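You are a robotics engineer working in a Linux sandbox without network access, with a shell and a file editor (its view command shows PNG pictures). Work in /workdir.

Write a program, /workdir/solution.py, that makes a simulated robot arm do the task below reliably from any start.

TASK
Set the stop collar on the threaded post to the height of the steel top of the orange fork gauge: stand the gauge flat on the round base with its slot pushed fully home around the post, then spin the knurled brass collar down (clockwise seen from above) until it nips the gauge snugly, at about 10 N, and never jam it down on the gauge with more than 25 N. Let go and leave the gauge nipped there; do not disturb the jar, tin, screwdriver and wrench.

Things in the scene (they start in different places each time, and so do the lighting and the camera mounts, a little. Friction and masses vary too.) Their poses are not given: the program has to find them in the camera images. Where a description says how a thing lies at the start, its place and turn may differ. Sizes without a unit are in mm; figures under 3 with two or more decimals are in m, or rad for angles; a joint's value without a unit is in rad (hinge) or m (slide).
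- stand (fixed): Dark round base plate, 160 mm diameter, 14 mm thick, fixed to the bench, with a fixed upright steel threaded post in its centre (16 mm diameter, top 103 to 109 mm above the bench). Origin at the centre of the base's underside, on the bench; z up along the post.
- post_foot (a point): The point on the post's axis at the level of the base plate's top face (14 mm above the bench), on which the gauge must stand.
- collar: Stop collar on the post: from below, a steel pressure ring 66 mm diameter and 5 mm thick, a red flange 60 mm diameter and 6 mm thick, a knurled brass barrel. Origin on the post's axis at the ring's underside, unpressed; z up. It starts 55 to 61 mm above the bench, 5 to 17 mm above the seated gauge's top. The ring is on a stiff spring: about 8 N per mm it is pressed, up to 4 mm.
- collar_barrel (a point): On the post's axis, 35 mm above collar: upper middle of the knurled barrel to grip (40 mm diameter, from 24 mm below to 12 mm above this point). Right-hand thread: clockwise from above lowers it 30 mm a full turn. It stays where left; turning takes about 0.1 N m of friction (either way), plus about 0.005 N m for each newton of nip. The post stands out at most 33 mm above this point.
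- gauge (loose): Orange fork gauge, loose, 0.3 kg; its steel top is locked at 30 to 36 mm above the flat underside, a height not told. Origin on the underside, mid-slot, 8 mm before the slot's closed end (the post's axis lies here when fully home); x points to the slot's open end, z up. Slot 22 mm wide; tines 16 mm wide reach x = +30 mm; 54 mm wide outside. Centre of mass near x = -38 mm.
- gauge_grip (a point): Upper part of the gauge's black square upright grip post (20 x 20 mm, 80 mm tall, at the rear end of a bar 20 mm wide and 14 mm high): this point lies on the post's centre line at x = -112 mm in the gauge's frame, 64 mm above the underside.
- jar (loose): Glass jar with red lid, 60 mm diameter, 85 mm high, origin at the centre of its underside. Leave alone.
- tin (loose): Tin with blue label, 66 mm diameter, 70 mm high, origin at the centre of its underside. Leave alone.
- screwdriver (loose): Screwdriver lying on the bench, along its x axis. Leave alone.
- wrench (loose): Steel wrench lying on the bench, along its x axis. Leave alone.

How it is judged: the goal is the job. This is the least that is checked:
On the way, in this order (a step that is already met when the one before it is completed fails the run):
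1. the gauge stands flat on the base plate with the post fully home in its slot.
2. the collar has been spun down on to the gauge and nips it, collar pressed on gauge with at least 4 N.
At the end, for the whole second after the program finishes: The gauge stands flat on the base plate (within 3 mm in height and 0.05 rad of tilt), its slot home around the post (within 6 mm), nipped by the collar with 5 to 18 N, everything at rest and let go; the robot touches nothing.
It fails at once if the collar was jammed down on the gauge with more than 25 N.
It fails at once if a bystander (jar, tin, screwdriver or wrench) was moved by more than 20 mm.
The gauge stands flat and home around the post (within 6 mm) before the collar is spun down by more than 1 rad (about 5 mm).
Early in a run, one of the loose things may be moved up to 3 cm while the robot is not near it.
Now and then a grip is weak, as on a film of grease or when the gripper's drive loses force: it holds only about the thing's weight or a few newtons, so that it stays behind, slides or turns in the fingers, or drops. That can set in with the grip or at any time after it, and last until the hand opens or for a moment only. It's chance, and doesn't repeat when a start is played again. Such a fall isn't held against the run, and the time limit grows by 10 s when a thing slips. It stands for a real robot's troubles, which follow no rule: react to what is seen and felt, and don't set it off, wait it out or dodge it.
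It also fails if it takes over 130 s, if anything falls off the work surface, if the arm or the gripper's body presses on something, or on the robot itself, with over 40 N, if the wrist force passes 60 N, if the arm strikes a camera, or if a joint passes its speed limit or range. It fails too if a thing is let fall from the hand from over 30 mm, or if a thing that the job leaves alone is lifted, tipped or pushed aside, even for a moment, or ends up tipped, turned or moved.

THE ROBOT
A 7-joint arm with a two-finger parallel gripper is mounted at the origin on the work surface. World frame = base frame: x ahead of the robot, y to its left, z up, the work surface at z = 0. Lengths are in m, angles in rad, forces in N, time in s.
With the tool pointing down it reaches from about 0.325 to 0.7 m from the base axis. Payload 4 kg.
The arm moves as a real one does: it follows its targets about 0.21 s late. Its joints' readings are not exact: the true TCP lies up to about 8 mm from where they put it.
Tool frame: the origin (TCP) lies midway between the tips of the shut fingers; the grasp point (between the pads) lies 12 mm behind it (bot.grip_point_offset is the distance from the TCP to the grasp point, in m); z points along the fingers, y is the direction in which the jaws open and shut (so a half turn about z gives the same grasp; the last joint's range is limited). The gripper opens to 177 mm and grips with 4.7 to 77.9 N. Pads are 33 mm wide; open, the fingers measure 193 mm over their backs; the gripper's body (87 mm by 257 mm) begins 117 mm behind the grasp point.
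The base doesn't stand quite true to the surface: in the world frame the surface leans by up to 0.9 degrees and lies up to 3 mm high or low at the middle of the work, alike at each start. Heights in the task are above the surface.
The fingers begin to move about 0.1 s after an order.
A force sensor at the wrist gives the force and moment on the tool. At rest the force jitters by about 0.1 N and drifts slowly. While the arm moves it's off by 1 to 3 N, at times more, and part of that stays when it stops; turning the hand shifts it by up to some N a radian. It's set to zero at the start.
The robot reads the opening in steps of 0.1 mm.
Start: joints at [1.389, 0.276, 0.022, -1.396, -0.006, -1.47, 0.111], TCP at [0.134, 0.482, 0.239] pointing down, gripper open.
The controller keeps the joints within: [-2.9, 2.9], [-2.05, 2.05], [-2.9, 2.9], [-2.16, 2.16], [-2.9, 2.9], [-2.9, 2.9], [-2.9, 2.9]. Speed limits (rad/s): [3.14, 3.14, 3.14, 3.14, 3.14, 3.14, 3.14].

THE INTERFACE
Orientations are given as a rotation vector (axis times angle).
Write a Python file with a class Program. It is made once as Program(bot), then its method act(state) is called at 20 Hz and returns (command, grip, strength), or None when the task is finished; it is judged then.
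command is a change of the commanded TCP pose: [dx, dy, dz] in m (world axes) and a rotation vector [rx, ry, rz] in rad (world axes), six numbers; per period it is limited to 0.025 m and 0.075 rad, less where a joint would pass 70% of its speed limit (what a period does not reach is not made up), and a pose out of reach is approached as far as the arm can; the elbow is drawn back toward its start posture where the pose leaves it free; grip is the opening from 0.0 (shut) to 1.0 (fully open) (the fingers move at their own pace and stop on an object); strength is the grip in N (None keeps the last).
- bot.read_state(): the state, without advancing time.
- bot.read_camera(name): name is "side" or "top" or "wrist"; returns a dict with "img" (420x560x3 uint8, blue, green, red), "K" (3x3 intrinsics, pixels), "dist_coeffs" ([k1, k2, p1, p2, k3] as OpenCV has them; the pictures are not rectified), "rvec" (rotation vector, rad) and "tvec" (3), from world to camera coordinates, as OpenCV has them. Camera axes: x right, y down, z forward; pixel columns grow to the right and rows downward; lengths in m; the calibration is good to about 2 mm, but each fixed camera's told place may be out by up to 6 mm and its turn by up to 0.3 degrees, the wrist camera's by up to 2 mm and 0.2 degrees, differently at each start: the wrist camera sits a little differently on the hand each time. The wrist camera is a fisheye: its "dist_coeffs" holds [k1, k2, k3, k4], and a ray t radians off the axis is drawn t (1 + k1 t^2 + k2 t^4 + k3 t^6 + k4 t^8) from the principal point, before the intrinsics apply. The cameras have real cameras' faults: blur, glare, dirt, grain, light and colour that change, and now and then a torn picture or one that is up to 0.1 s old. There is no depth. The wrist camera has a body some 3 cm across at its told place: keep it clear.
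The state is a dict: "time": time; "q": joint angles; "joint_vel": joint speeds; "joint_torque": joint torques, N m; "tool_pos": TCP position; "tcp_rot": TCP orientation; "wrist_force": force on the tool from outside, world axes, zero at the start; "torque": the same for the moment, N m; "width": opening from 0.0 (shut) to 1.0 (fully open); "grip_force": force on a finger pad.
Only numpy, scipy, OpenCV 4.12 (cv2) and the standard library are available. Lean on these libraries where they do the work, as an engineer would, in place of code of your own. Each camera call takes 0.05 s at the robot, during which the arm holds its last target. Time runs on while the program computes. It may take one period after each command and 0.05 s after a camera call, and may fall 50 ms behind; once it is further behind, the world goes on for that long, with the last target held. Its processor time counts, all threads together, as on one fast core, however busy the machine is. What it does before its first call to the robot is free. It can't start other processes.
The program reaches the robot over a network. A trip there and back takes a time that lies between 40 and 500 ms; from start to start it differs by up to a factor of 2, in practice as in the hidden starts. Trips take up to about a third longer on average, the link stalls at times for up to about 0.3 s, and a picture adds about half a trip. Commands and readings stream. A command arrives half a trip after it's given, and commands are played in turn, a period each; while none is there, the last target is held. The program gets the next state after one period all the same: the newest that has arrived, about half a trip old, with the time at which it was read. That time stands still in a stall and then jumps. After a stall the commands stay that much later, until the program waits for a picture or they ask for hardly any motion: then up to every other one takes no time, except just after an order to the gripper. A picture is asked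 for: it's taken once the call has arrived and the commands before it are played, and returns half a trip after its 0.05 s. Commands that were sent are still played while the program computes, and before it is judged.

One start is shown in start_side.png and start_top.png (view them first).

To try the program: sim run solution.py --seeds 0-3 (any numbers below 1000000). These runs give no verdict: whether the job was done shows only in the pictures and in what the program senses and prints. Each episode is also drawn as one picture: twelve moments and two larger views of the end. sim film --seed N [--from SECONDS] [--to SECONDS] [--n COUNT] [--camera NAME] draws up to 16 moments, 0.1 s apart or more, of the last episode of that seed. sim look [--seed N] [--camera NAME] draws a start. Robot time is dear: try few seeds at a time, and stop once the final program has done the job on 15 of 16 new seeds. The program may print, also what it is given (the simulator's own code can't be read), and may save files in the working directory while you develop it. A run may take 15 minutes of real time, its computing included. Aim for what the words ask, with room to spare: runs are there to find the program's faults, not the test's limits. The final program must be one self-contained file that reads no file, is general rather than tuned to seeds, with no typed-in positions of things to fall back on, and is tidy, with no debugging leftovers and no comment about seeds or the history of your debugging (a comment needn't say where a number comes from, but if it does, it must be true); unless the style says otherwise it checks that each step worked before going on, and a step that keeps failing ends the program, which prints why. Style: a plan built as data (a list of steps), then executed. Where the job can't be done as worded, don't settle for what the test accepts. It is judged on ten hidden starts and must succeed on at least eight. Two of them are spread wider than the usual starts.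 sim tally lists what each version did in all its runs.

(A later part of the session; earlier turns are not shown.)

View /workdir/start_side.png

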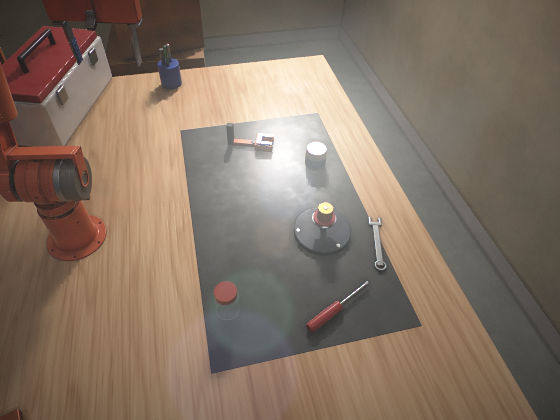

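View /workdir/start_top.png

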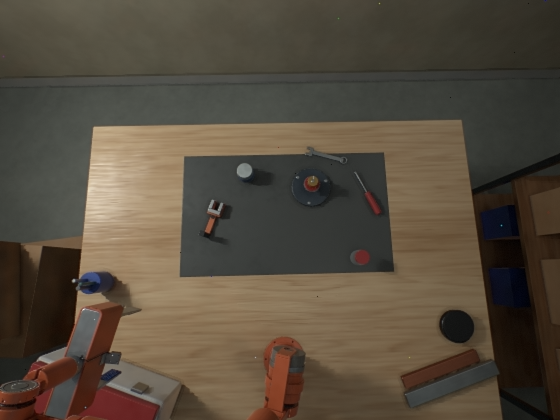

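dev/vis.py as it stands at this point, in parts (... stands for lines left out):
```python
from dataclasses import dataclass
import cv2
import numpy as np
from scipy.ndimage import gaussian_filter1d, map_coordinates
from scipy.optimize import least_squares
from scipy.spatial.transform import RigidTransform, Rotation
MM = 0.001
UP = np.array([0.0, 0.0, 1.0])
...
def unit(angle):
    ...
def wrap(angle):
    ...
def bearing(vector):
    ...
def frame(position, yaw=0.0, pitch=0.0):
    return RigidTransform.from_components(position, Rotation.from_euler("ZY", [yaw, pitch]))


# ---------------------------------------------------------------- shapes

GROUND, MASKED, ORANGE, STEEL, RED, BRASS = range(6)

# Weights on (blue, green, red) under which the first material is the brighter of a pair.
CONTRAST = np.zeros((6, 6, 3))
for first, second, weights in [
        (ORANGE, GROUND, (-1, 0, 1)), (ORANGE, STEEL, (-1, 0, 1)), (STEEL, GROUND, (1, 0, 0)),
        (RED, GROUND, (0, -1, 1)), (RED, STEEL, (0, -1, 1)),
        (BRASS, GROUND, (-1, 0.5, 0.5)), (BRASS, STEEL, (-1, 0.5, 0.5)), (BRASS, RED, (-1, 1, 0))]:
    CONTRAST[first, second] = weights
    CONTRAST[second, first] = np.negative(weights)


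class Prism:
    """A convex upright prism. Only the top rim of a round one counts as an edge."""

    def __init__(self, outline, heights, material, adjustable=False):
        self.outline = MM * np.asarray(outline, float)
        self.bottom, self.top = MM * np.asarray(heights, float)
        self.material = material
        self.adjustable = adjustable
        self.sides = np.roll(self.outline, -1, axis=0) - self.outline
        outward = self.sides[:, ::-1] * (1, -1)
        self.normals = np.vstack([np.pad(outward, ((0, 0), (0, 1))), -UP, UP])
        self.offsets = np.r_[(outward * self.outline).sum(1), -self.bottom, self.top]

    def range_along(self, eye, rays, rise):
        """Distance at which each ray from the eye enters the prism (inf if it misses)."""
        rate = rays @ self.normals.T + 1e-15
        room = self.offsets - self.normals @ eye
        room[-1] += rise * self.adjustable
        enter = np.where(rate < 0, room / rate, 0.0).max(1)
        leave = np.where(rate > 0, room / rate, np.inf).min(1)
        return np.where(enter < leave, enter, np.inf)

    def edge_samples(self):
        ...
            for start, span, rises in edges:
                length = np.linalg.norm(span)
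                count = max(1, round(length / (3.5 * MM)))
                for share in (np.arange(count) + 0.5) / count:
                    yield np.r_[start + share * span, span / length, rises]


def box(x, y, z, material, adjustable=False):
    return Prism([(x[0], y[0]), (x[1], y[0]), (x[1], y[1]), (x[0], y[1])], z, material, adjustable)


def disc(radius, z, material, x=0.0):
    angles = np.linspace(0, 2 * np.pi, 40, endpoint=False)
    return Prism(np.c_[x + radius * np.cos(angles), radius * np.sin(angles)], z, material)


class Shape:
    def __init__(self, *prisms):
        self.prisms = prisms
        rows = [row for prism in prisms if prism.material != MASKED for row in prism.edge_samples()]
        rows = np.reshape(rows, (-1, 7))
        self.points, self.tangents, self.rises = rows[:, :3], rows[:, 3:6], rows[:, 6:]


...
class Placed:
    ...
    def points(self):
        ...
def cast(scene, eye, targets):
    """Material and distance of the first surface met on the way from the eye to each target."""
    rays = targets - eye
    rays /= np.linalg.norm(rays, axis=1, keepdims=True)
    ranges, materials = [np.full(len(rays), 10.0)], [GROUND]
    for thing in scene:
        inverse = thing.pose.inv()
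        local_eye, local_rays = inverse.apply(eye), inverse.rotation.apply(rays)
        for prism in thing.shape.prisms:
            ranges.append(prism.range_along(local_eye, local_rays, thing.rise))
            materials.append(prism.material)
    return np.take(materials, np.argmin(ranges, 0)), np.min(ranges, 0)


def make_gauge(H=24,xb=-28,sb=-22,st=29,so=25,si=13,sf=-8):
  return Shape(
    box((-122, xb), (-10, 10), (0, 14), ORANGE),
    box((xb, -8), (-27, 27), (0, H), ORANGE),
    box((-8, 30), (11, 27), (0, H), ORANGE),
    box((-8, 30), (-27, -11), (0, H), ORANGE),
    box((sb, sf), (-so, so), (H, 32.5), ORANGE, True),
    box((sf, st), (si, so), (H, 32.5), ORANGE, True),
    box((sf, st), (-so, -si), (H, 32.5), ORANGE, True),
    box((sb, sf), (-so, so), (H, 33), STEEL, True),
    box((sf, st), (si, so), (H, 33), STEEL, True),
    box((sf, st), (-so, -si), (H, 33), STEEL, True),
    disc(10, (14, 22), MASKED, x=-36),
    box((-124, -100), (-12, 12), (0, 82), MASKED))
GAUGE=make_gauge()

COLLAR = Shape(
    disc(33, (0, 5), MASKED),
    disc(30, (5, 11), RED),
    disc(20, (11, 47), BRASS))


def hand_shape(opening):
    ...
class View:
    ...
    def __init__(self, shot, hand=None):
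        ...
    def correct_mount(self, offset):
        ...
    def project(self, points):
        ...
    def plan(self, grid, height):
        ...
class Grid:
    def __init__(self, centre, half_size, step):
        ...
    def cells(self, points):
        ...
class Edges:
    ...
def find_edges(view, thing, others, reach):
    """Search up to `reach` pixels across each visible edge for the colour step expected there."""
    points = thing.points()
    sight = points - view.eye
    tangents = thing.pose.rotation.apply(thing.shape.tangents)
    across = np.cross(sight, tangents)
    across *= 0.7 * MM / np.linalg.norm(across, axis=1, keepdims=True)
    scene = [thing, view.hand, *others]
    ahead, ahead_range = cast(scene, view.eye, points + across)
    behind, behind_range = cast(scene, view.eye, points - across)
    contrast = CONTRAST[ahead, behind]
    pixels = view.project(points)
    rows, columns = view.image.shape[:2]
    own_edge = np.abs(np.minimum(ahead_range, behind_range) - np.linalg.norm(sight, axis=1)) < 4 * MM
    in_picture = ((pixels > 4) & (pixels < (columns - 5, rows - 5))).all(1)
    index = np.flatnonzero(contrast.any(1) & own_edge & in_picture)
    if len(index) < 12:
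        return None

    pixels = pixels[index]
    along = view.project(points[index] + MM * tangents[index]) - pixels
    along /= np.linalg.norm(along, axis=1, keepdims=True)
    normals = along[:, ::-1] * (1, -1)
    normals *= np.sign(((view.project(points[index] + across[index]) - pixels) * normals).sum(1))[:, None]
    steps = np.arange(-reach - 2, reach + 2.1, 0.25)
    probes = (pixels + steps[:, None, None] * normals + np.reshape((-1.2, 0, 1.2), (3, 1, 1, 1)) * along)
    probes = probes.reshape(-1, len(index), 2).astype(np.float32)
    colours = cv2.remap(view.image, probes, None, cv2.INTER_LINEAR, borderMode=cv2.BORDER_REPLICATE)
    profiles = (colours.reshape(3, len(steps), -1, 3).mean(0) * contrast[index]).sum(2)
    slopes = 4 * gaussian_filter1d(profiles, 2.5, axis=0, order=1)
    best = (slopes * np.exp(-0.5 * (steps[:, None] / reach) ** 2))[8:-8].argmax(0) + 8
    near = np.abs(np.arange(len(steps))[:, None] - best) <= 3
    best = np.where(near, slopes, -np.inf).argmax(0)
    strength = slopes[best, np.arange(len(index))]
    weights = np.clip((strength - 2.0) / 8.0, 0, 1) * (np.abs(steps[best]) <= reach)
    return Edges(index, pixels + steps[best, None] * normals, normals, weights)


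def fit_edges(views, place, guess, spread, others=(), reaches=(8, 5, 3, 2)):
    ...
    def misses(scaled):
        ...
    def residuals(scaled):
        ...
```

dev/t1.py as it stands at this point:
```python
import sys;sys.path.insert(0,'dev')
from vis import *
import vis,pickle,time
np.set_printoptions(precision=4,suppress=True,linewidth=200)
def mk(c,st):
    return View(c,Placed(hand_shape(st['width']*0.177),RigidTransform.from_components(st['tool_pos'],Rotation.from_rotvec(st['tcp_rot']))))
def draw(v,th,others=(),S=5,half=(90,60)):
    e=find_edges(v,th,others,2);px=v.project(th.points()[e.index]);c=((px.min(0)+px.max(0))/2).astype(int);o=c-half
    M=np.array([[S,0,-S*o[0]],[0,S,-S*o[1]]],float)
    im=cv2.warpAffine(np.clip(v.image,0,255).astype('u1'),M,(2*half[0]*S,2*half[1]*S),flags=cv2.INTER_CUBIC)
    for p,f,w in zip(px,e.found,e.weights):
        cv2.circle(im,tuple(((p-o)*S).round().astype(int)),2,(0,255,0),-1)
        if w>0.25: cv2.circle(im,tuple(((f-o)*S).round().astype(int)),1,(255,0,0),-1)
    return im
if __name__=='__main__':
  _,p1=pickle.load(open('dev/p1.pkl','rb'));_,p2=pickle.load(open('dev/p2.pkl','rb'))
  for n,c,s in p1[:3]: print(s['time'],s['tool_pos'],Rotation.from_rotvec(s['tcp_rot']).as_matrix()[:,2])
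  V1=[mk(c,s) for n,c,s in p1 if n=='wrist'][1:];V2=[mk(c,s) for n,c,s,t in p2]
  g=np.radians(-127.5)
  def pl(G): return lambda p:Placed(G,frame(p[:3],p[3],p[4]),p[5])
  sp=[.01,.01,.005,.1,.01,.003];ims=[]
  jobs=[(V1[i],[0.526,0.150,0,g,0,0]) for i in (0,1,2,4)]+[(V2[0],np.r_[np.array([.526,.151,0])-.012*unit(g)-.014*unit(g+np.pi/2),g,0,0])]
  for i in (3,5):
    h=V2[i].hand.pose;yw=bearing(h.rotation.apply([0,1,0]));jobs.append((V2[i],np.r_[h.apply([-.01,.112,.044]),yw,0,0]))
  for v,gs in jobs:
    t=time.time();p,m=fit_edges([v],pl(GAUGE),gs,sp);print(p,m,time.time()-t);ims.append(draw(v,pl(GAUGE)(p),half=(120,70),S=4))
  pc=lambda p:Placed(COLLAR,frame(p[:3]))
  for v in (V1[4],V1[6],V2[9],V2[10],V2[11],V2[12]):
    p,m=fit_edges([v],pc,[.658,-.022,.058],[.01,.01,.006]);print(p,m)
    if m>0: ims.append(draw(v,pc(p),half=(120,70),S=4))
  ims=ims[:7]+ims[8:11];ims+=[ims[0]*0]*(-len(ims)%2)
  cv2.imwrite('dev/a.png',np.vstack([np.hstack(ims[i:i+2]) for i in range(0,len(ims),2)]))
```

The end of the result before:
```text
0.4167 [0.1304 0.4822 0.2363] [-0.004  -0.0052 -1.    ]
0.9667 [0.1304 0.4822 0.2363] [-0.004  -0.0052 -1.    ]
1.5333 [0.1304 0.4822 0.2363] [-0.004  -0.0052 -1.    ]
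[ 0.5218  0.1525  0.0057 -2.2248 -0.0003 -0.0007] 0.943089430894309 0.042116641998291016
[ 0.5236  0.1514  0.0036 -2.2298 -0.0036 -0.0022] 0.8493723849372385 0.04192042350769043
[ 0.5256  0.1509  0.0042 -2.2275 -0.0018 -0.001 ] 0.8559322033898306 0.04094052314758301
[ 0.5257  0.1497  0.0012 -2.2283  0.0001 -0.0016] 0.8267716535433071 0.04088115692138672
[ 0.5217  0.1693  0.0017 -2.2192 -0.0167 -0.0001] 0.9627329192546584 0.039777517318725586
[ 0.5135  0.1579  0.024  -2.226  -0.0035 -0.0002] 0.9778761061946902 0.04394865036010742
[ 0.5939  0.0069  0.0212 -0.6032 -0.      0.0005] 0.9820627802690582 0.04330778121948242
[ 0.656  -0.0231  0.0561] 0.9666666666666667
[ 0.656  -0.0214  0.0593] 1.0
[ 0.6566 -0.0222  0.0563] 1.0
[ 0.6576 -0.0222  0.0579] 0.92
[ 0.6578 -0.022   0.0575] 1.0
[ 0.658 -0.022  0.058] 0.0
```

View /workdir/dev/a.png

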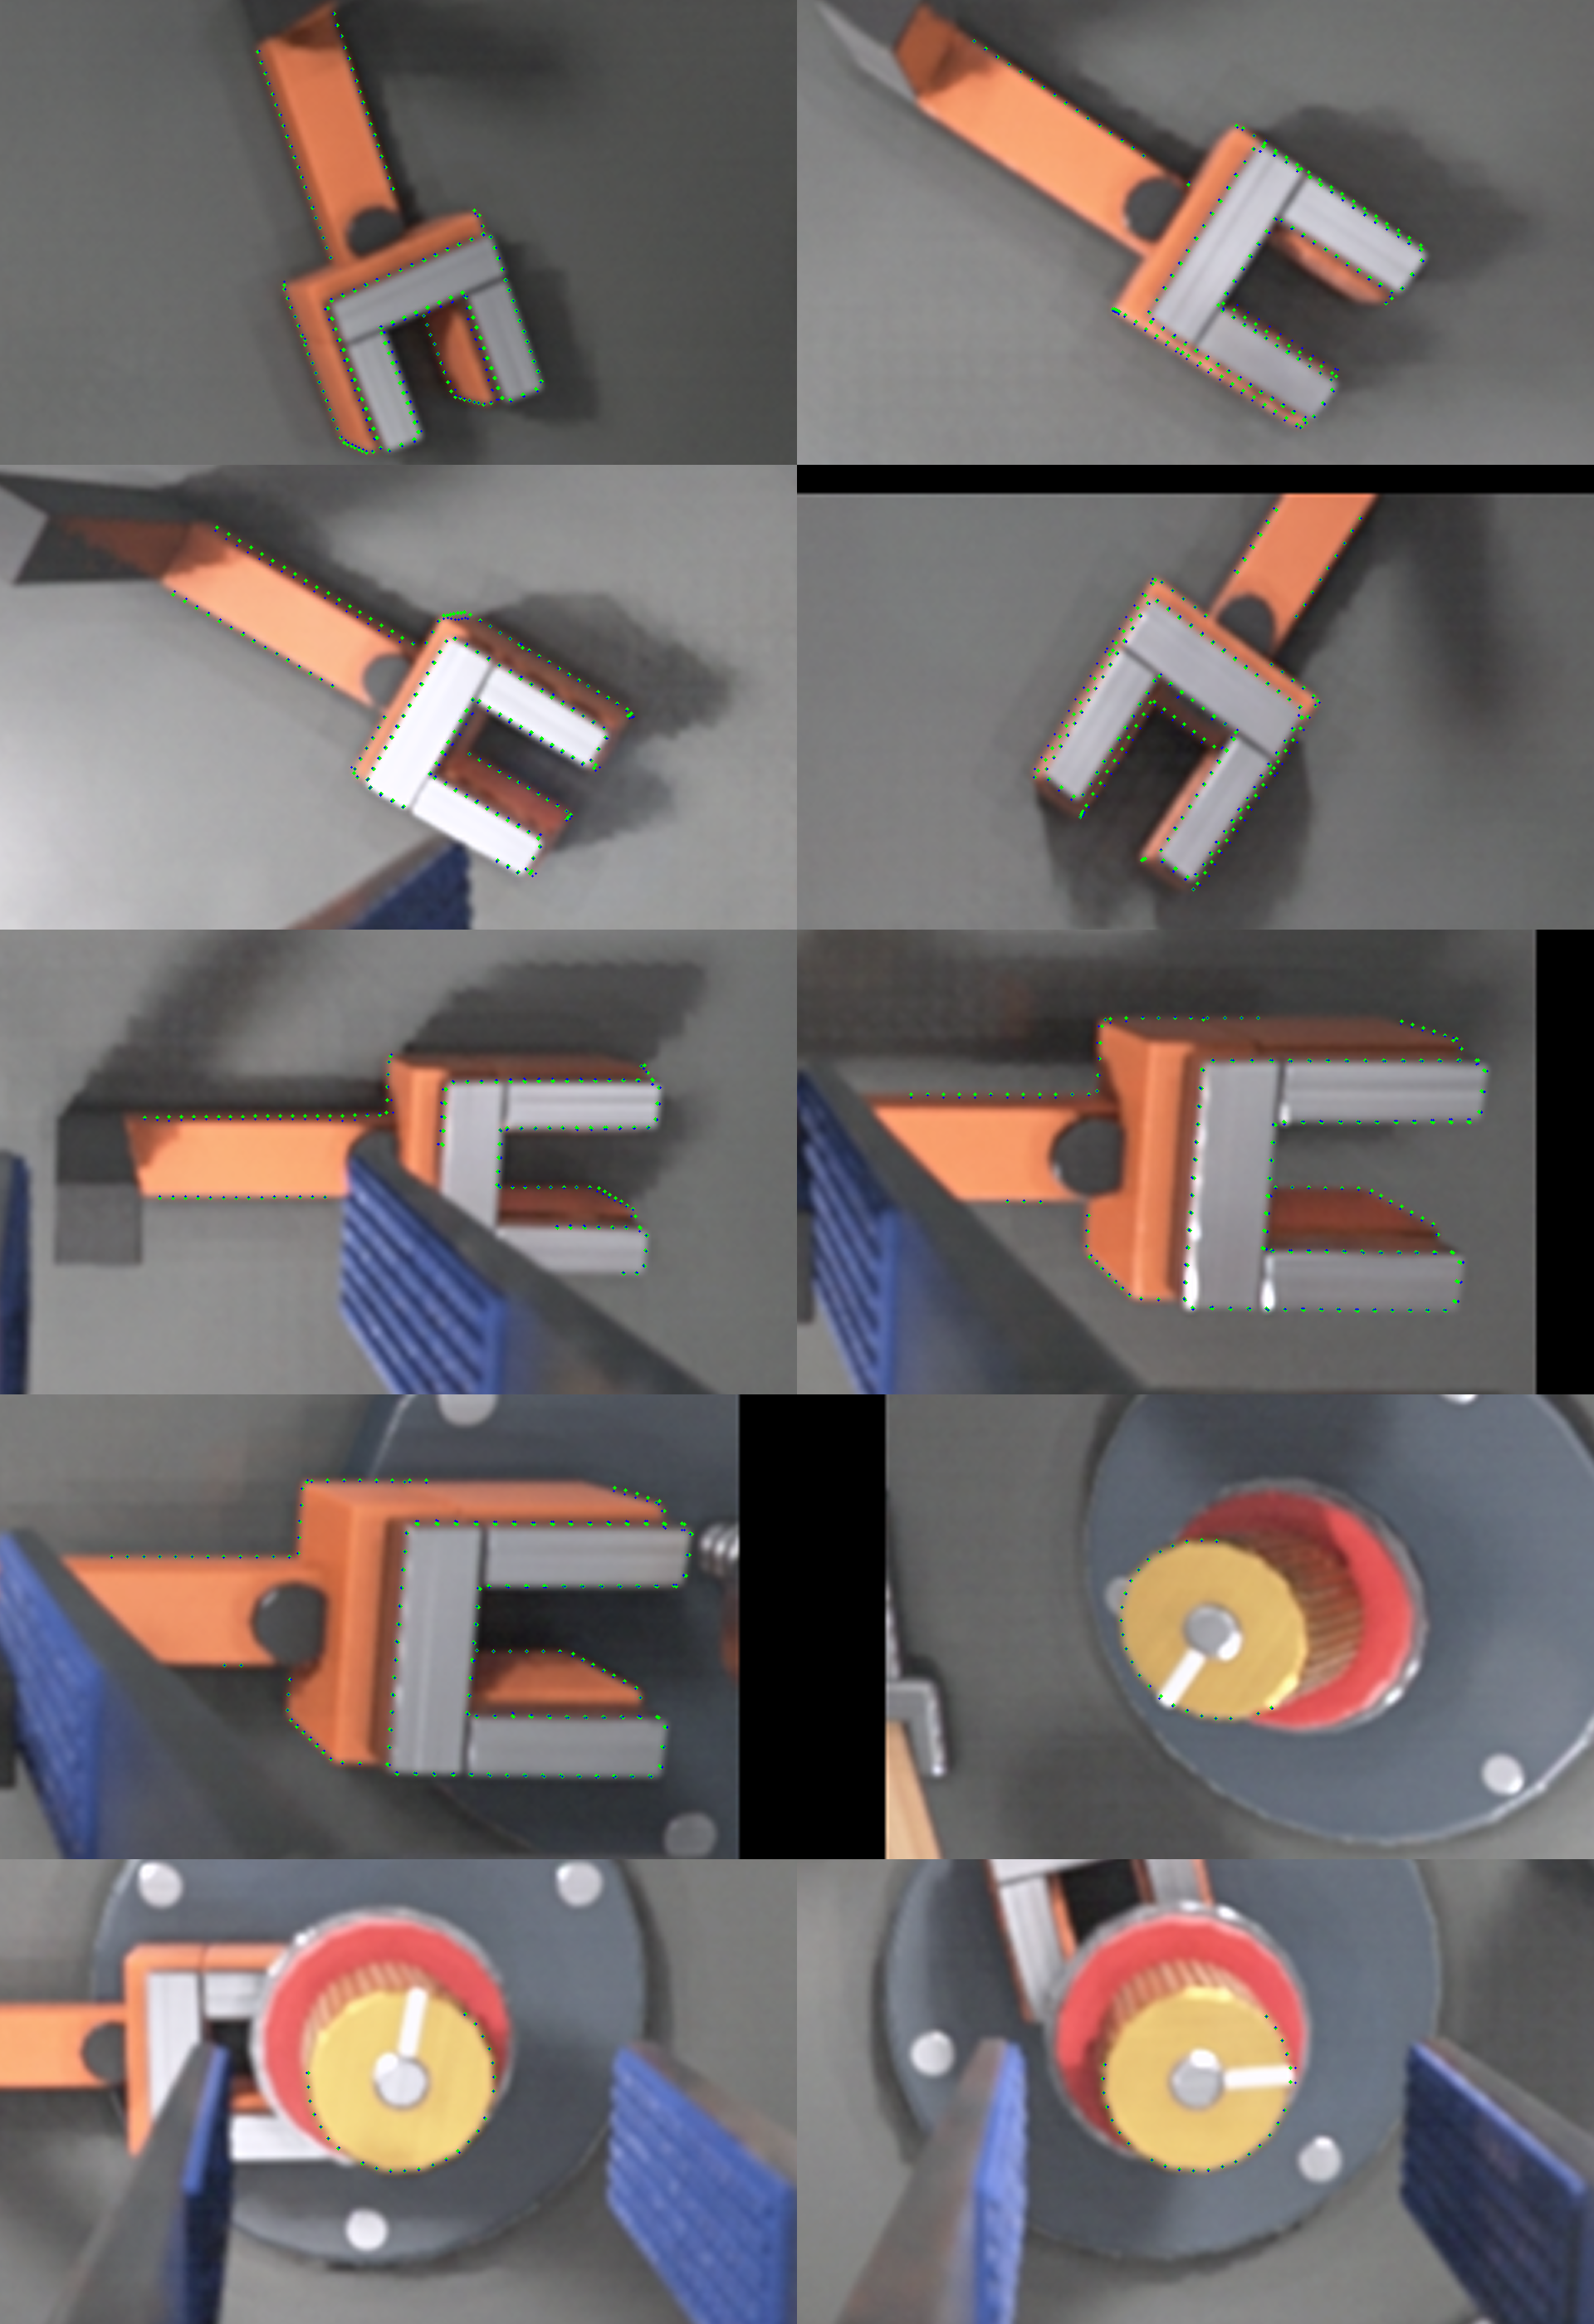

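```bash
cd /workdir; python3 - <<'E'
s=open('dev/vis.py').read()
s=s.replace('''    """A convex upright prism. Only the top rim of a round one counts as an edge."""

    def __init__(self, outline, heights, material, adjustable=False):''','''    """A convex upright prism. Only the top rim of a round or adjustable one counts as an edge."""

    def __init__(self, outline, heights, material, top_material=None, adjustable=False):''')
s=s.replace('''        self.material = material
''','''        self.materials = np.array([material] * (len(outline) + 1) + [top_material or material])
''')
s=s.replace('''    def range_along(self, eye, rays, rise):
        """Distance at which each ray from the eye enters the prism (inf if it misses)."""''','''    def hit(self, eye, rays, rise):
        """Material and distance at which each ray from the eye enters the prism (inf if it misses)."""''')
s=s.replace('''        enter = np.where(rate < 0, room / rate, 0.0).max(1)
''','''        enter = np.where(rate < 0, room / rate, 0.0)
''')
s=s.replace('''        return np.where(enter < leave, enter, np.inf)''','''        return self.materials[enter.argmax(1)], np.where(enter.max(1) < leave, enter.max(1), np.inf)''')
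s=s.replace('''def box(x, y, z, material, adjustable=False):
    return Prism([(x[0], y[0]), (x[1], y[0]), (x[1], y[1]), (x[0], y[1])], z, material, adjustable)''','''def box(x, y, z, *materials, adjustable=False):
    return Prism([(x[0], y[0]), (x[1], y[0]), (x[1], y[1]), (x[0], y[1])], z, *materials, adjustable=adjustable)''')
s=s.replace('def disc(radius, z, material, x=0.0)','def disc(radius, z, *materials, x=0.0)').replace('np.sin(angles)], z, material)','np.sin(angles)], z, *materials)')
s=s.replace('if prism.material != MASKED','if prism.materials[-1] > MASKED')
s=s.replace('''    ranges, materials = [np.full(len(rays), 10.0)], [GROUND]
''','''    materials, ranges = np.full(len(rays), GROUND), np.full(len(rays), np.inf)
''')
s=s.replace('''            ranges.append(prism.range_along(local_eye, local_rays, thing.rise))
            materials.append(prism.material)
    return np.take(materials, np.argmin(ranges, 0)), np.min(ranges, 0)''','''            material, distance = prism.hit(local_eye, local_rays, thing.rise)
            materials, ranges = np.where(distance < ranges, material, materials), np.minimum(distance, ranges)
    return materials, ranges''')
a=s.index('    box((sb, sf), (-so, so), (H, 32.5)');b=s.index('    disc(10, (14')
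s=s[:a]+'''    box((sb, sf), (-so, so), (H, 33), ORANGE, STEEL, adjustable=True),
    box((sf, st), (si, so), (H, 33), ORANGE, STEEL, adjustable=True),
    box((sf, st), (-so, -si), (H, 33), ORANGE, STEEL, adjustable=True),
'''+s[b:]
s=s.replace('disc(33, (0, 5), MASKED)','disc(33, (0, 5), GROUND)').replace('disc(20, (11, 47), BRASS)','disc(20, (11, 47), RED, BRASS)')
s=s.replace('''    ahead, ahead_range = cast(scene, view.eye, points + across)
    behind, behind_range = cast(scene, view.eye, points - across)
    contrast = CONTRAST[ahead, behind]
''','''    materials, ranges = cast(scene, view.eye, np.vstack([points, points + across, points - across]))
    contrast = CONTRAST[tuple(materials.reshape(3, -1)[1:])]
    unhidden = ranges[:len(points)] > np.linalg.norm(sight, axis=1) - 0.5 * MM
''')
s=s.replace('''    own_edge = np.abs(np.minimum(ahead_range, behind_range) - np.linalg.norm(sight, axis=1)) < 4 * MM
''','').replace('& own_edge &','& unhidden &')
s+='''

# ---------------------------------------------------------------- coarse search

PAINT = {GROUND: (80, 80, 80), MASKED: (60, 60, 60), ORANGE: (70, 115, 215), STEEL: (160, 160, 160),
         RED: (70, 70, 205), BRASS: (85, 170, 205)}
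CHANNELS = np.array([[0.3, 0.1, 0], [-1, 0, 1], [-0.6, 1.2, -0.6]], np.float32)


def features(image):
    """Brightness, warmth and yellow-against-red: colour counts for more than light and shade."""
    return cv2.GaussianBlur(cv2.transform(image, CHANNELS), None, 0.7)


def sketch(shape, grid, slant=(0, 0)):
    """The shape painted from above, heights displaced by `slant` per unit height."""
    fine = np.full((4 * grid.size[1], 4 * grid.size[0], 3), PAINT[GROUND], np.float32)
    for prism in sorted(shape.prisms, key=lambda prism: prism.top):
        for height, material in ((prism.bottom, prism.materials[0]), (prism.top, prism.materials[-1])):
            outline = 4 * grid.cells(prism.outline + height * np.asarray(slant)) + 1.5
            cv2.fillConvexPoly(fine, outline.round().astype(np.int32), PAINT[material])
    return cv2.resize(fine, grid.size, interpolation=cv2.INTER_AREA)


def match(image, template):
    """Normalised correlation, damped where the image is too plain to show anything."""
    template = template - template.mean((0, 1))
    product = cv2.matchTemplate(image, template, cv2.TM_CCORR)
    rows, columns = template.shape[:2]
    mean, square = (cv2.boxFilter(x, -1, (columns, rows), anchor=(0, 0))[:product.shape[0], :product.shape[1]]
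                    for x in (image, image * image))
    variance = np.maximum(square - mean * mean, 0).sum(2) + 0.04 * template.var((0, 1)).sum()
    return product / np.sqrt(variance * rows * columns) / np.linalg.norm(template)


def search_gauge(view, centre, half_size, step):
    """Best match of the gauge within half_size of centre: its origin, heading and score."""
    window = Grid((-0.042, 0), np.array([0.084, 0.042]), step)
    template = features(sketch(GAUGE, window))
    grid = Grid(centre, np.max(half_size) * 1.2 + 0.1, step)
    image = features(view.plan(grid, 0.022))
    middle = grid.cells(centre)
    best = (None, 0.0, -1.0)
    for heading in np.linspace(-np.pi, np.pi, 40, endpoint=False):
        turn = cv2.getRotationMatrix2D(middle, np.degrees(heading), 1.0)
        scores = match(cv2.warpAffine(image, turn, grid.size, borderMode=cv2.BORDER_REPLICATE), template)
        origins = np.stack(np.meshgrid(*map(np.arange, scores.shape[::-1])), -1) + window.cells((0, 0))
        origins = grid.corner + step * cv2.transform(origins, cv2.invertAffineTransform(turn))
        scores[(np.abs(origins - centre[:2]) > half_size).any(2)] = -1
        if scores.max() > best[2]:
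            best = (origins.reshape(-1, 2)[scores.argmax()], heading, scores.max())
    return best


def search_collar(view, centre, half_size, step, height=0.058):
    """Best match of the collar within half_size of centre: its axis and score."""
    for _ in range(2):
        slant = (centre[:2] - view.eye[:2]) / (view.eye[2] - height - 0.04)
        window = Grid(0.025 * slant, 0.054, step)
        grid = Grid(centre, half_size + 0.054, step)
        scores = match(features(view.plan(grid, height)), features(sketch(COLLAR, window, slant)))
        row, column = np.unravel_index(scores.argmax(), scores.shape)
        centre, half_size = grid.xy[row, column] - window.corner, 0.03
    return centre, scores.max()
'''
open('dev/vis.py','w').write(s)
E
python3 dev/t1.py
cat > dev/t2.py <<'E'
import sys;sys.path.insert(0,'dev')
from t1 import *
_,p1=pickle.load(open('dev/p1.pkl','rb'));_,p2=pickle.load(open('dev/p2.pkl','rb'))
V1=[mk(c,s) for n,c,s in p1 if n=='wrist'][1:];V2=[mk(c,s) for n,c,s,t in p2]
jobs=[(V1[i],[0.5236,0.151,0.001,-2.228,0,0]) for i in (0,1,2,4)]+[(V2[0],[0.5217,0.1693,0.001,-2.22,0,0]),(V2[3],[0.5135,0.1579,0.024,-2.226,0,0]),(V2[5],[0.5939,0.0069,0.0212,-0.6032,0,0])]
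sp=[.01,.01,.003,.1,.005,.003]
def cost(kw):
    G=make_gauge(**kw);pl=lambda p:Placed(G,frame(p[:3],p[3],p[4]),p[5]);c=[];P=[]
    for v,g in jobs:
        p,m=fit_edges([v],pl,g,sp,reaches=(3,2));e=find_edges(v,pl(p),(),2);r=((v.project(pl(p).points()[e.index])-e.found)*e.normals).sum(1)
        c.append(np.average(np.log1p((r/.5)**2),weights=e.weights));P.append(p[[2,5]])
    return np.mean(c),np.array(P).T*1e3
kw=dict(H=24,xb=-28,sb=-22,st=29,so=25,si=13,sf=-8)
for k in kw:
    print(k,[round(cost({**kw,k:kw[k]+d})[0],3) for d in (-2,-1,-.5,0,.5,1,2)])
print(cost(kw))
E
python3 dev/t2.py
for s in $(seq 100 139); do sim look --seed $s --camera top >/dev/null; done; ls pics | wc -l
```

```text
0.4167 [0.1304 0.4822 0.2363] [-0.004  -0.0052 -1.    ]
0.9667 [0.1304 0.4822 0.2363] [-0.004  -0.0052 -1.    ]
1.5333 [0.1304 0.4822 0.2363] [-0.004  -0.0052 -1.    ]
[ 0.522   0.1502  0.001  -2.2328 -0.0277  0.0001] 0.8770949720670391 0.04535031318664551
[ 0.5232  0.1514  0.0029 -2.2333 -0.0165  0.0004] 0.9462809917355371 0.04559612274169922
[ 0.5252  0.1506  0.0044 -2.2264 -0.0144 -0.0017] 0.8557213930348259 0.044068336486816406
[ 0.5256  0.1496  0.0016 -2.2276 -0.0013 -0.0015] 0.8301886792452831 0.0418698787689209
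[ 0.5203  0.1692 -0.0018 -2.2219 -0.0024 -0.0003] 0.9724137931034482 0.04088854789733887
[ 0.5133  0.158   0.0236 -2.2275  0.0011 -0.0006] 0.9741935483870968 0.04155468940734863
[ 0.5941  0.0063  0.0202 -0.6053  0.0002  0.0003] 0.9806451612903225 0.040451765060424805
[ 0.6574 -0.0241  0.0542] 0.9814814814814815
[ 0.6575 -0.0212  0.0569] 1.0
[ 0.6565 -0.0219  0.0567] 0.9696969696969697
[ 0.6575 -0.0223  0.0581] 0.9696969696969697
[ 0.658  -0.0223  0.0569] 0.9016393442622951
[ 0.6583 -0.0223  0.0562] 0.9615384615384616
H [np.float64(0.699), np.float64(0.673), np.float64(0.669), np.float64(0.664), np.float64(0.657), np.float64(0.659), np.float64(0.677)]
xb [np.float64(0.725), np.float64(0.716), np.float64(0.676), np.float64(0.664), np.float64(0.662), np.float64(0.663), np.float64(0.686)]
sb [np.float64(0.647), np.float64(0.623), np.float64(0.631), np.float64(0.664), np.float64(0.723), np.float64(0.765), np.float64(0.693)]
st [np.float64(0.668), np.float64(0.662), np.float64(0.672), np.float64(0.664), np.float64(0.641), np.float64(0.63), np.float64(0.66)]
so [np.float64(0.727), np.float64(0.787), np.float64(0.713), np.float64(0.664), np.float64(0.687), np.float64(0.729), np.float64(0.819)]
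si [np.float64(0.781), np.float64(0.77), np.float64(0.689), np.float64(0.664), np.float64(0.762), np.float64(0.856), np.float64(0.743)]
sf [np.float64(0.645), np.float64(0.706), np.float64(0.699), np.float64(0.664), np.float64(0.658), np.float64(0.678), np.float64(0.648)]
(np.float64(0.6643278267611963), array([[ 1.1612,  2.7305,  4.377 ,  1.3378, -1.3299, 23.6136, 20.2808],
       [ 0.0046,  0.3537, -1.1772, -1.4618, -0.3049, -0.5735,  0.2595]]))
59
```

```bash
cd /workdir; sed -i 's/def make_gauge(H=24,xb=-28,sb=-22,st=29/def make_gauge(H=24,xb=-28,sb=-23,st=30/' dev/vis.py
cat >> dev/vis.py <<'E'


def map_things(view, grid):
    """Cells that may hold something: small patches that are brighter, redder or bluer than their surroundings."""
    taken = np.zeros(grid.size[::-1], bool)
    for height in (0.01, 0.045, 0.08):
        image = cv2.GaussianBlur(view.plan(grid, height), None, 0.8)
        blue, green, red = cv2.split(image)
        width = int(0.09 / grid.step) | 1
        kernel = cv2.getStructuringElement(cv2.MORPH_ELLIPSE, (width, width))
        level = cv2.morphologyEx(green, cv2.MORPH_OPEN, kernel) + 30
        for channel, share in ((blue, 0.2), (red - green, 0.2), (blue - red, 0.14)):
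            taken |= cv2.morphologyEx(channel, cv2.MORPH_TOPHAT, kernel) > share * level
    return taken
E
cat > dev/t3.py <<'E'
import sys;sys.path.insert(0,'dev')
from t1 import *
_,p1=pickle.load(open('dev/p1.pkl','rb'));c=dict(p1[0][1])
ims=[];C=np.array([0.52,0.0]);Hs=np.array([0.27,0.48])
for i in list(range(1,17,2))+list(range(18,58)):
    c['img']=cv2.imread(f'pics/look_{i}.png');v=View(c);t=time.time()
    g=search_gauge(v,C,Hs,0.004);t1=time.time();s=search_collar(v,C,Hs,0.003);t2=time.time()
    G=Grid(C,Hs,0.004);m=map_things(v,G);t3=time.time()
    im=np.clip(v.plan(G,0.02),0,255).astype('u1');im=cv2.resize(im,None,fx=2,fy=2,interpolation=cv2.INTER_CUBIC)
    cs,_=cv2.findContours(cv2.resize(m.astype('u1'),None,fx=2,fy=2),cv2.RETR_LIST,cv2.CHAIN_APPROX_NONE);cv2.drawContours(im,cs,-1,(255,255,0))
    P=lambda p:tuple((2*G.cells(p)).round().astype(int))
    cv2.line(im,P(g[0]),P(g[0]-0.112*unit(g[1])[:2]),(0,255,0));cv2.circle(im,P(g[0]),3,(0,255,0));cv2.circle(im,P(s[0]),4,(255,0,255),-1)
    im=np.ascontiguousarray(im.transpose(1,0,2)[::-1,::-1]);cv2.putText(im,'%d %.2f %.2f'%(i,g[2],s[1]),(5,15),0,0.5,(255,255,255));ims.append(im)
print(t1-t,t2-t1,t3-t2)
for k,n in ((0,'a'),(24,'b')): cv2.imwrite(f'dev/{n}.png',np.vstack([np.hstack(ims[i:i+4]) for i in range(k,k+24,4)]))
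E
python3 dev/t3.py
```

View /workdir/dev/a.png

View /workdir/dev/b.png

```text
0.6868469715118408 0.010798931121826172 0.0196993350982666
```

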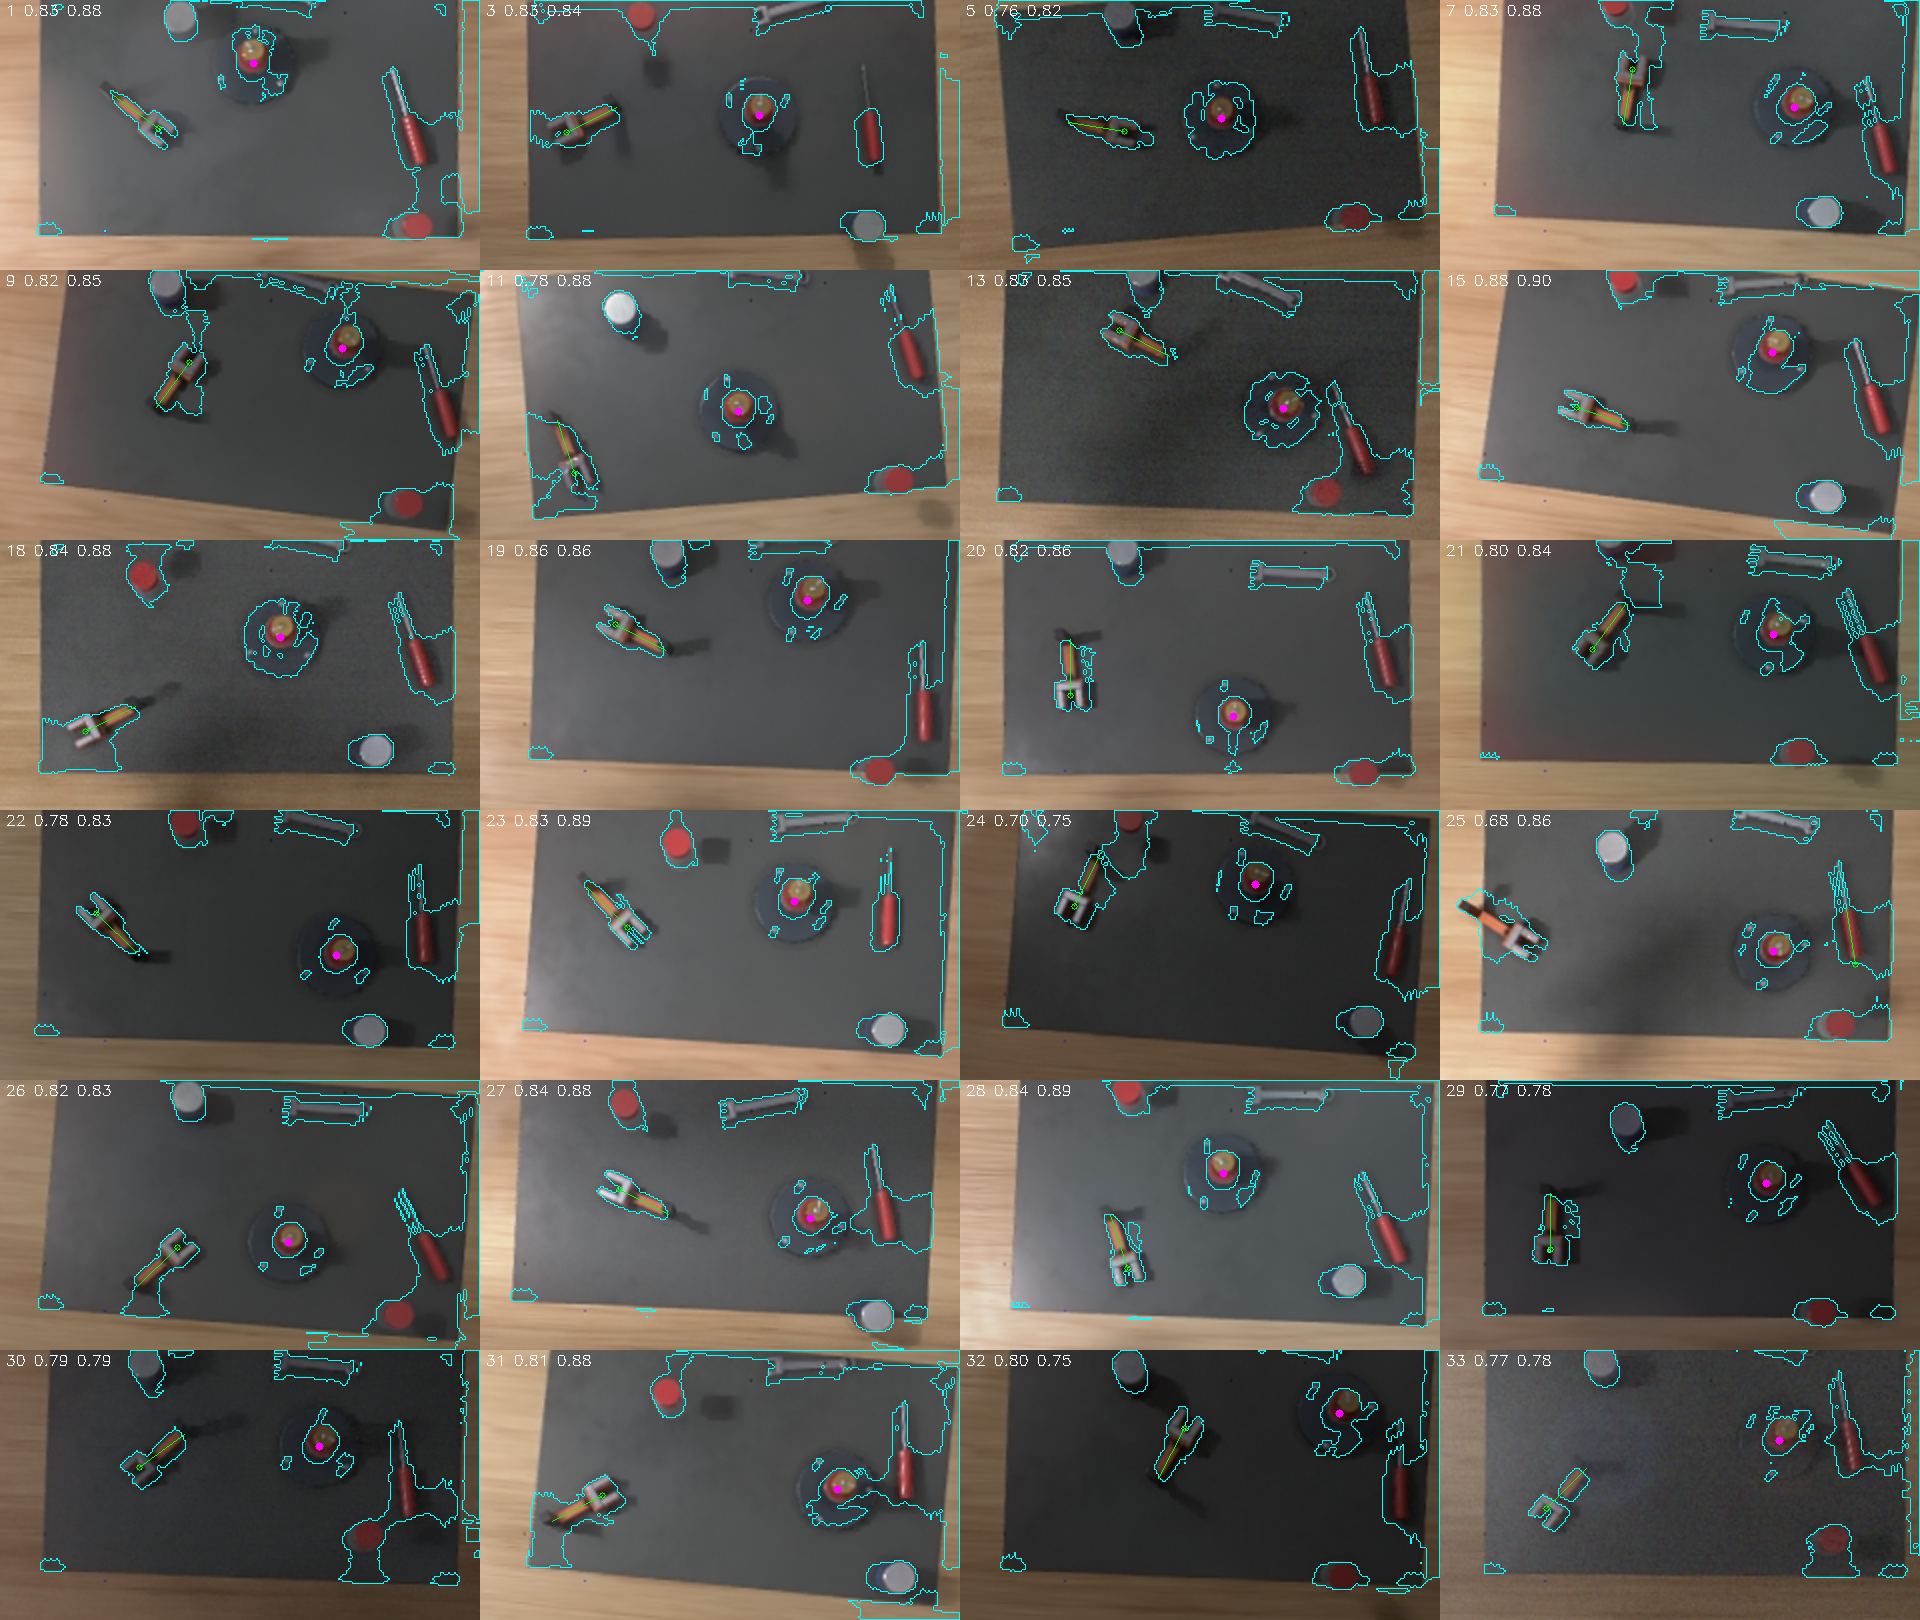

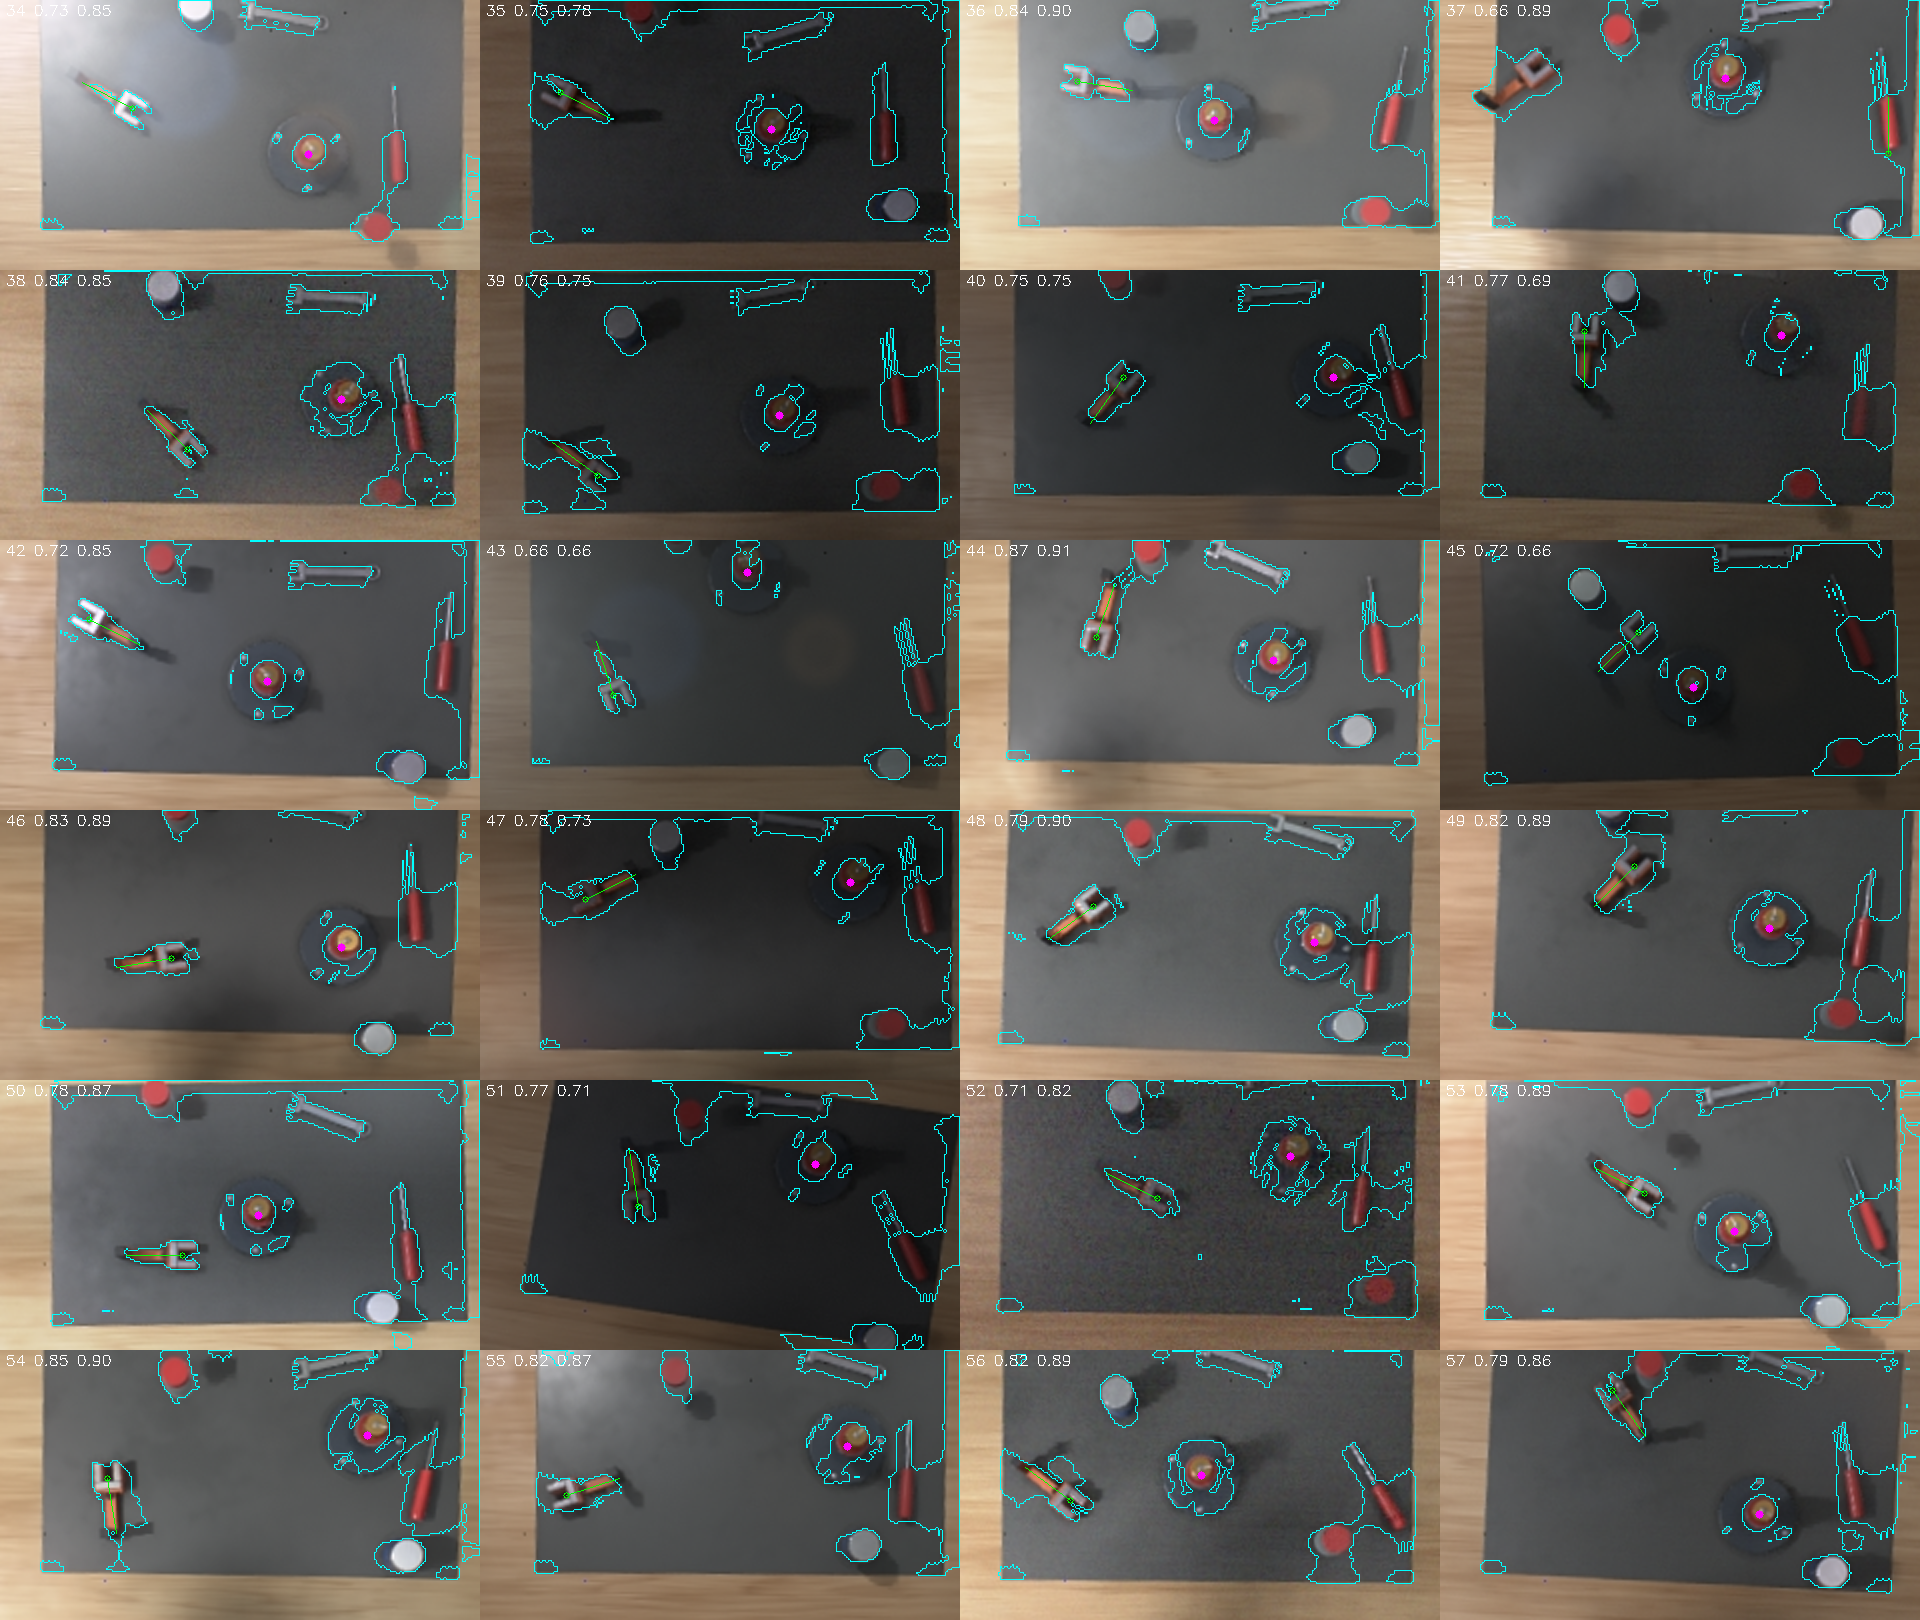

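```bash
cd /workdir; python3 - <<'E'
s=open('dev/vis.py').read()
a=s.index('def features(');b=s.index('def sketch(')
s=s[:a]+'''def background(image, step):
    """The bench without the things on it."""
    return cv2.medianBlur(np.clip(image, 0, 255).astype(np.uint8), int(0.14 / step) | 1).astype(np.float32)


def features(image):
    """Brightness, warmth and yellow-against-red: colour counts for more than light and shade."""
    return cv2.GaussianBlur(cv2.transform(image, CHANNELS), None, 0.7)


def foreground(view, grid, height):
    """Features of the plan view after painting the bare bench, mat or wood, one colour."""
    image = view.plan(grid, height)
    bench = background(image, grid.step)
    excess = features(image - bench)
    presence = np.clip(np.linalg.norm(excess, axis=2, keepdims=True) / (0.25 * bench[..., 1:2] + 5) - 0.3, 0, 1)
    return excess + presence * features(bench) * np.float32([0, 1, 1])


'''+s[b:]
s=s.replace('image = features(view.plan(grid, 0.022))','image = foreground(view, grid, 0.022)').replace('match(features(view.plan(grid, height)),','match(foreground(view, grid, height),')
a=s.index('def map_things')
s=s[:a]+'''def map_things(view, grid):
    """Cells that may hold something paler or redder than the bench, at any height up to the jar's."""
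    taken = np.zeros(grid.size[::-1], bool)
    for height in (0.01, 0.045, 0.08):
        image = cv2.GaussianBlur(view.plan(grid, height), None, 0.8)
        bench = background(image, grid.step)
        blue, green, red = cv2.split((image - bench) / (bench[..., 1:2] + 30))
        taken |= (blue - np.maximum(red - blue, 0) > 0.16) | (np.minimum(red - green, red + blue - 2 * green) > 0.16)
    return taken
'''
s=s.replace('''        if scores.max() > best[2]:''','''        if AVOID is not None: scores[np.linalg.norm(origins-AVOID,axis=2)<0.13]=-1
        if scores.max() > best[2]:''')+'\nAVOID=None\n'
open('dev/vis.py','w').write(s)
E
cat > dev/t4.py <<'E'
import sys;sys.path.insert(0,'dev')
from t1 import *
from multiprocessing import Pool
cv2.setNumThreads(1)
_,p1=pickle.load(open('dev/p1.pkl','rb'));c=dict(p1[0][1]);C=np.array([0.52,0.0]);Hs=np.array([0.27,0.48])
def f(a):
    i,ch=a;vis.CHANNELS=np.float32(ch)
    c['img']=cv2.imread(f'pics/look_{i}.png');v=View(c);vis.AVOID=None
    g=search_gauge(v,C,Hs,0.004);vis.AVOID=g[0];h=search_gauge(v,C,Hs,0.004)
    if g[0][1]<-0.1: g,h=h,g
    return g[2],h[2]
I=[5,11,18,24,25,34,35,37,39,42,43,45,52,56,41,47]
with Pool(4) as P:
  for ch in ([[0.3,0.1,0],[-1,0,1],[-.6,1.2,-.6]],[[0.5,0.1,0],[-1,0,1],[-1,1,0]],[[0.6,0,0],[0,-.6,.6],[-1.6,1.6,0]],[[0.9,0,0],[0,-1,1],[-2,2,0]]):
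    r=np.array(P.map(f,[(i,ch) for i in I]));print(ch);print(r.T.round(2),(r[:,0]-r[:,1]).min(),(r[:,0]-r[:,1]).mean())
E
python3 dev/t4.py
```

```text
[[0.3, 0.1, 0], [-1, 0, 1], [-0.6, 1.2, -0.6]]
[[0.77 0.79 0.84 0.71 0.79 0.74 0.75 0.73 0.76 0.71 0.62 0.7  0.71 0.83 0.77 0.78]
 [0.67 0.7  0.73 0.62 0.7  0.68 0.61 0.65 0.7  0.65 0.61 0.61 0.65 0.74 0.65 0.67]] 0.017324388 0.08509026
[[0.5, 0.1, 0], [-1, 0, 1], [-1, 1, 0]]
[[0.75 0.77 0.83 0.69 0.75 0.7  0.73 0.71 0.74 0.68 0.59 0.68 0.68 0.81 0.75 0.76]
 [0.62 0.65 0.68 0.57 0.65 0.65 0.56 0.63 0.66 0.61 0.56 0.56 0.61 0.7  0.6  0.63]] 0.03839475 0.1060708
[[0.6, 0, 0], [0, -0.6, 0.6], [-1.6, 1.6, 0]]
[[0.71 0.7  0.79 0.67 0.7  0.69 0.7  0.66 0.69 0.64 0.61 0.68 0.61 0.75 0.74 0.72]
 [0.52 0.52 0.57 0.48 0.48 0.47 0.43 0.5  0.54 0.46 0.37 0.45 0.42 0.59 0.5  0.53]] 0.14968586 0.20086558
[[0.9, 0, 0], [0, -1, 1], [-2, 2, 0]]
[[0.71 0.71 0.8  0.69 0.7  0.7  0.72 0.67 0.7  0.67 0.62 0.69 0.64 0.75 0.74 0.72]
 [0.51 0.52 0.57 0.46 0.47 0.46 0.43 0.5  0.54 0.44 0.42 0.45 0.41 0.58 0.5  0.52]] 0.16192508 0.21430996
```

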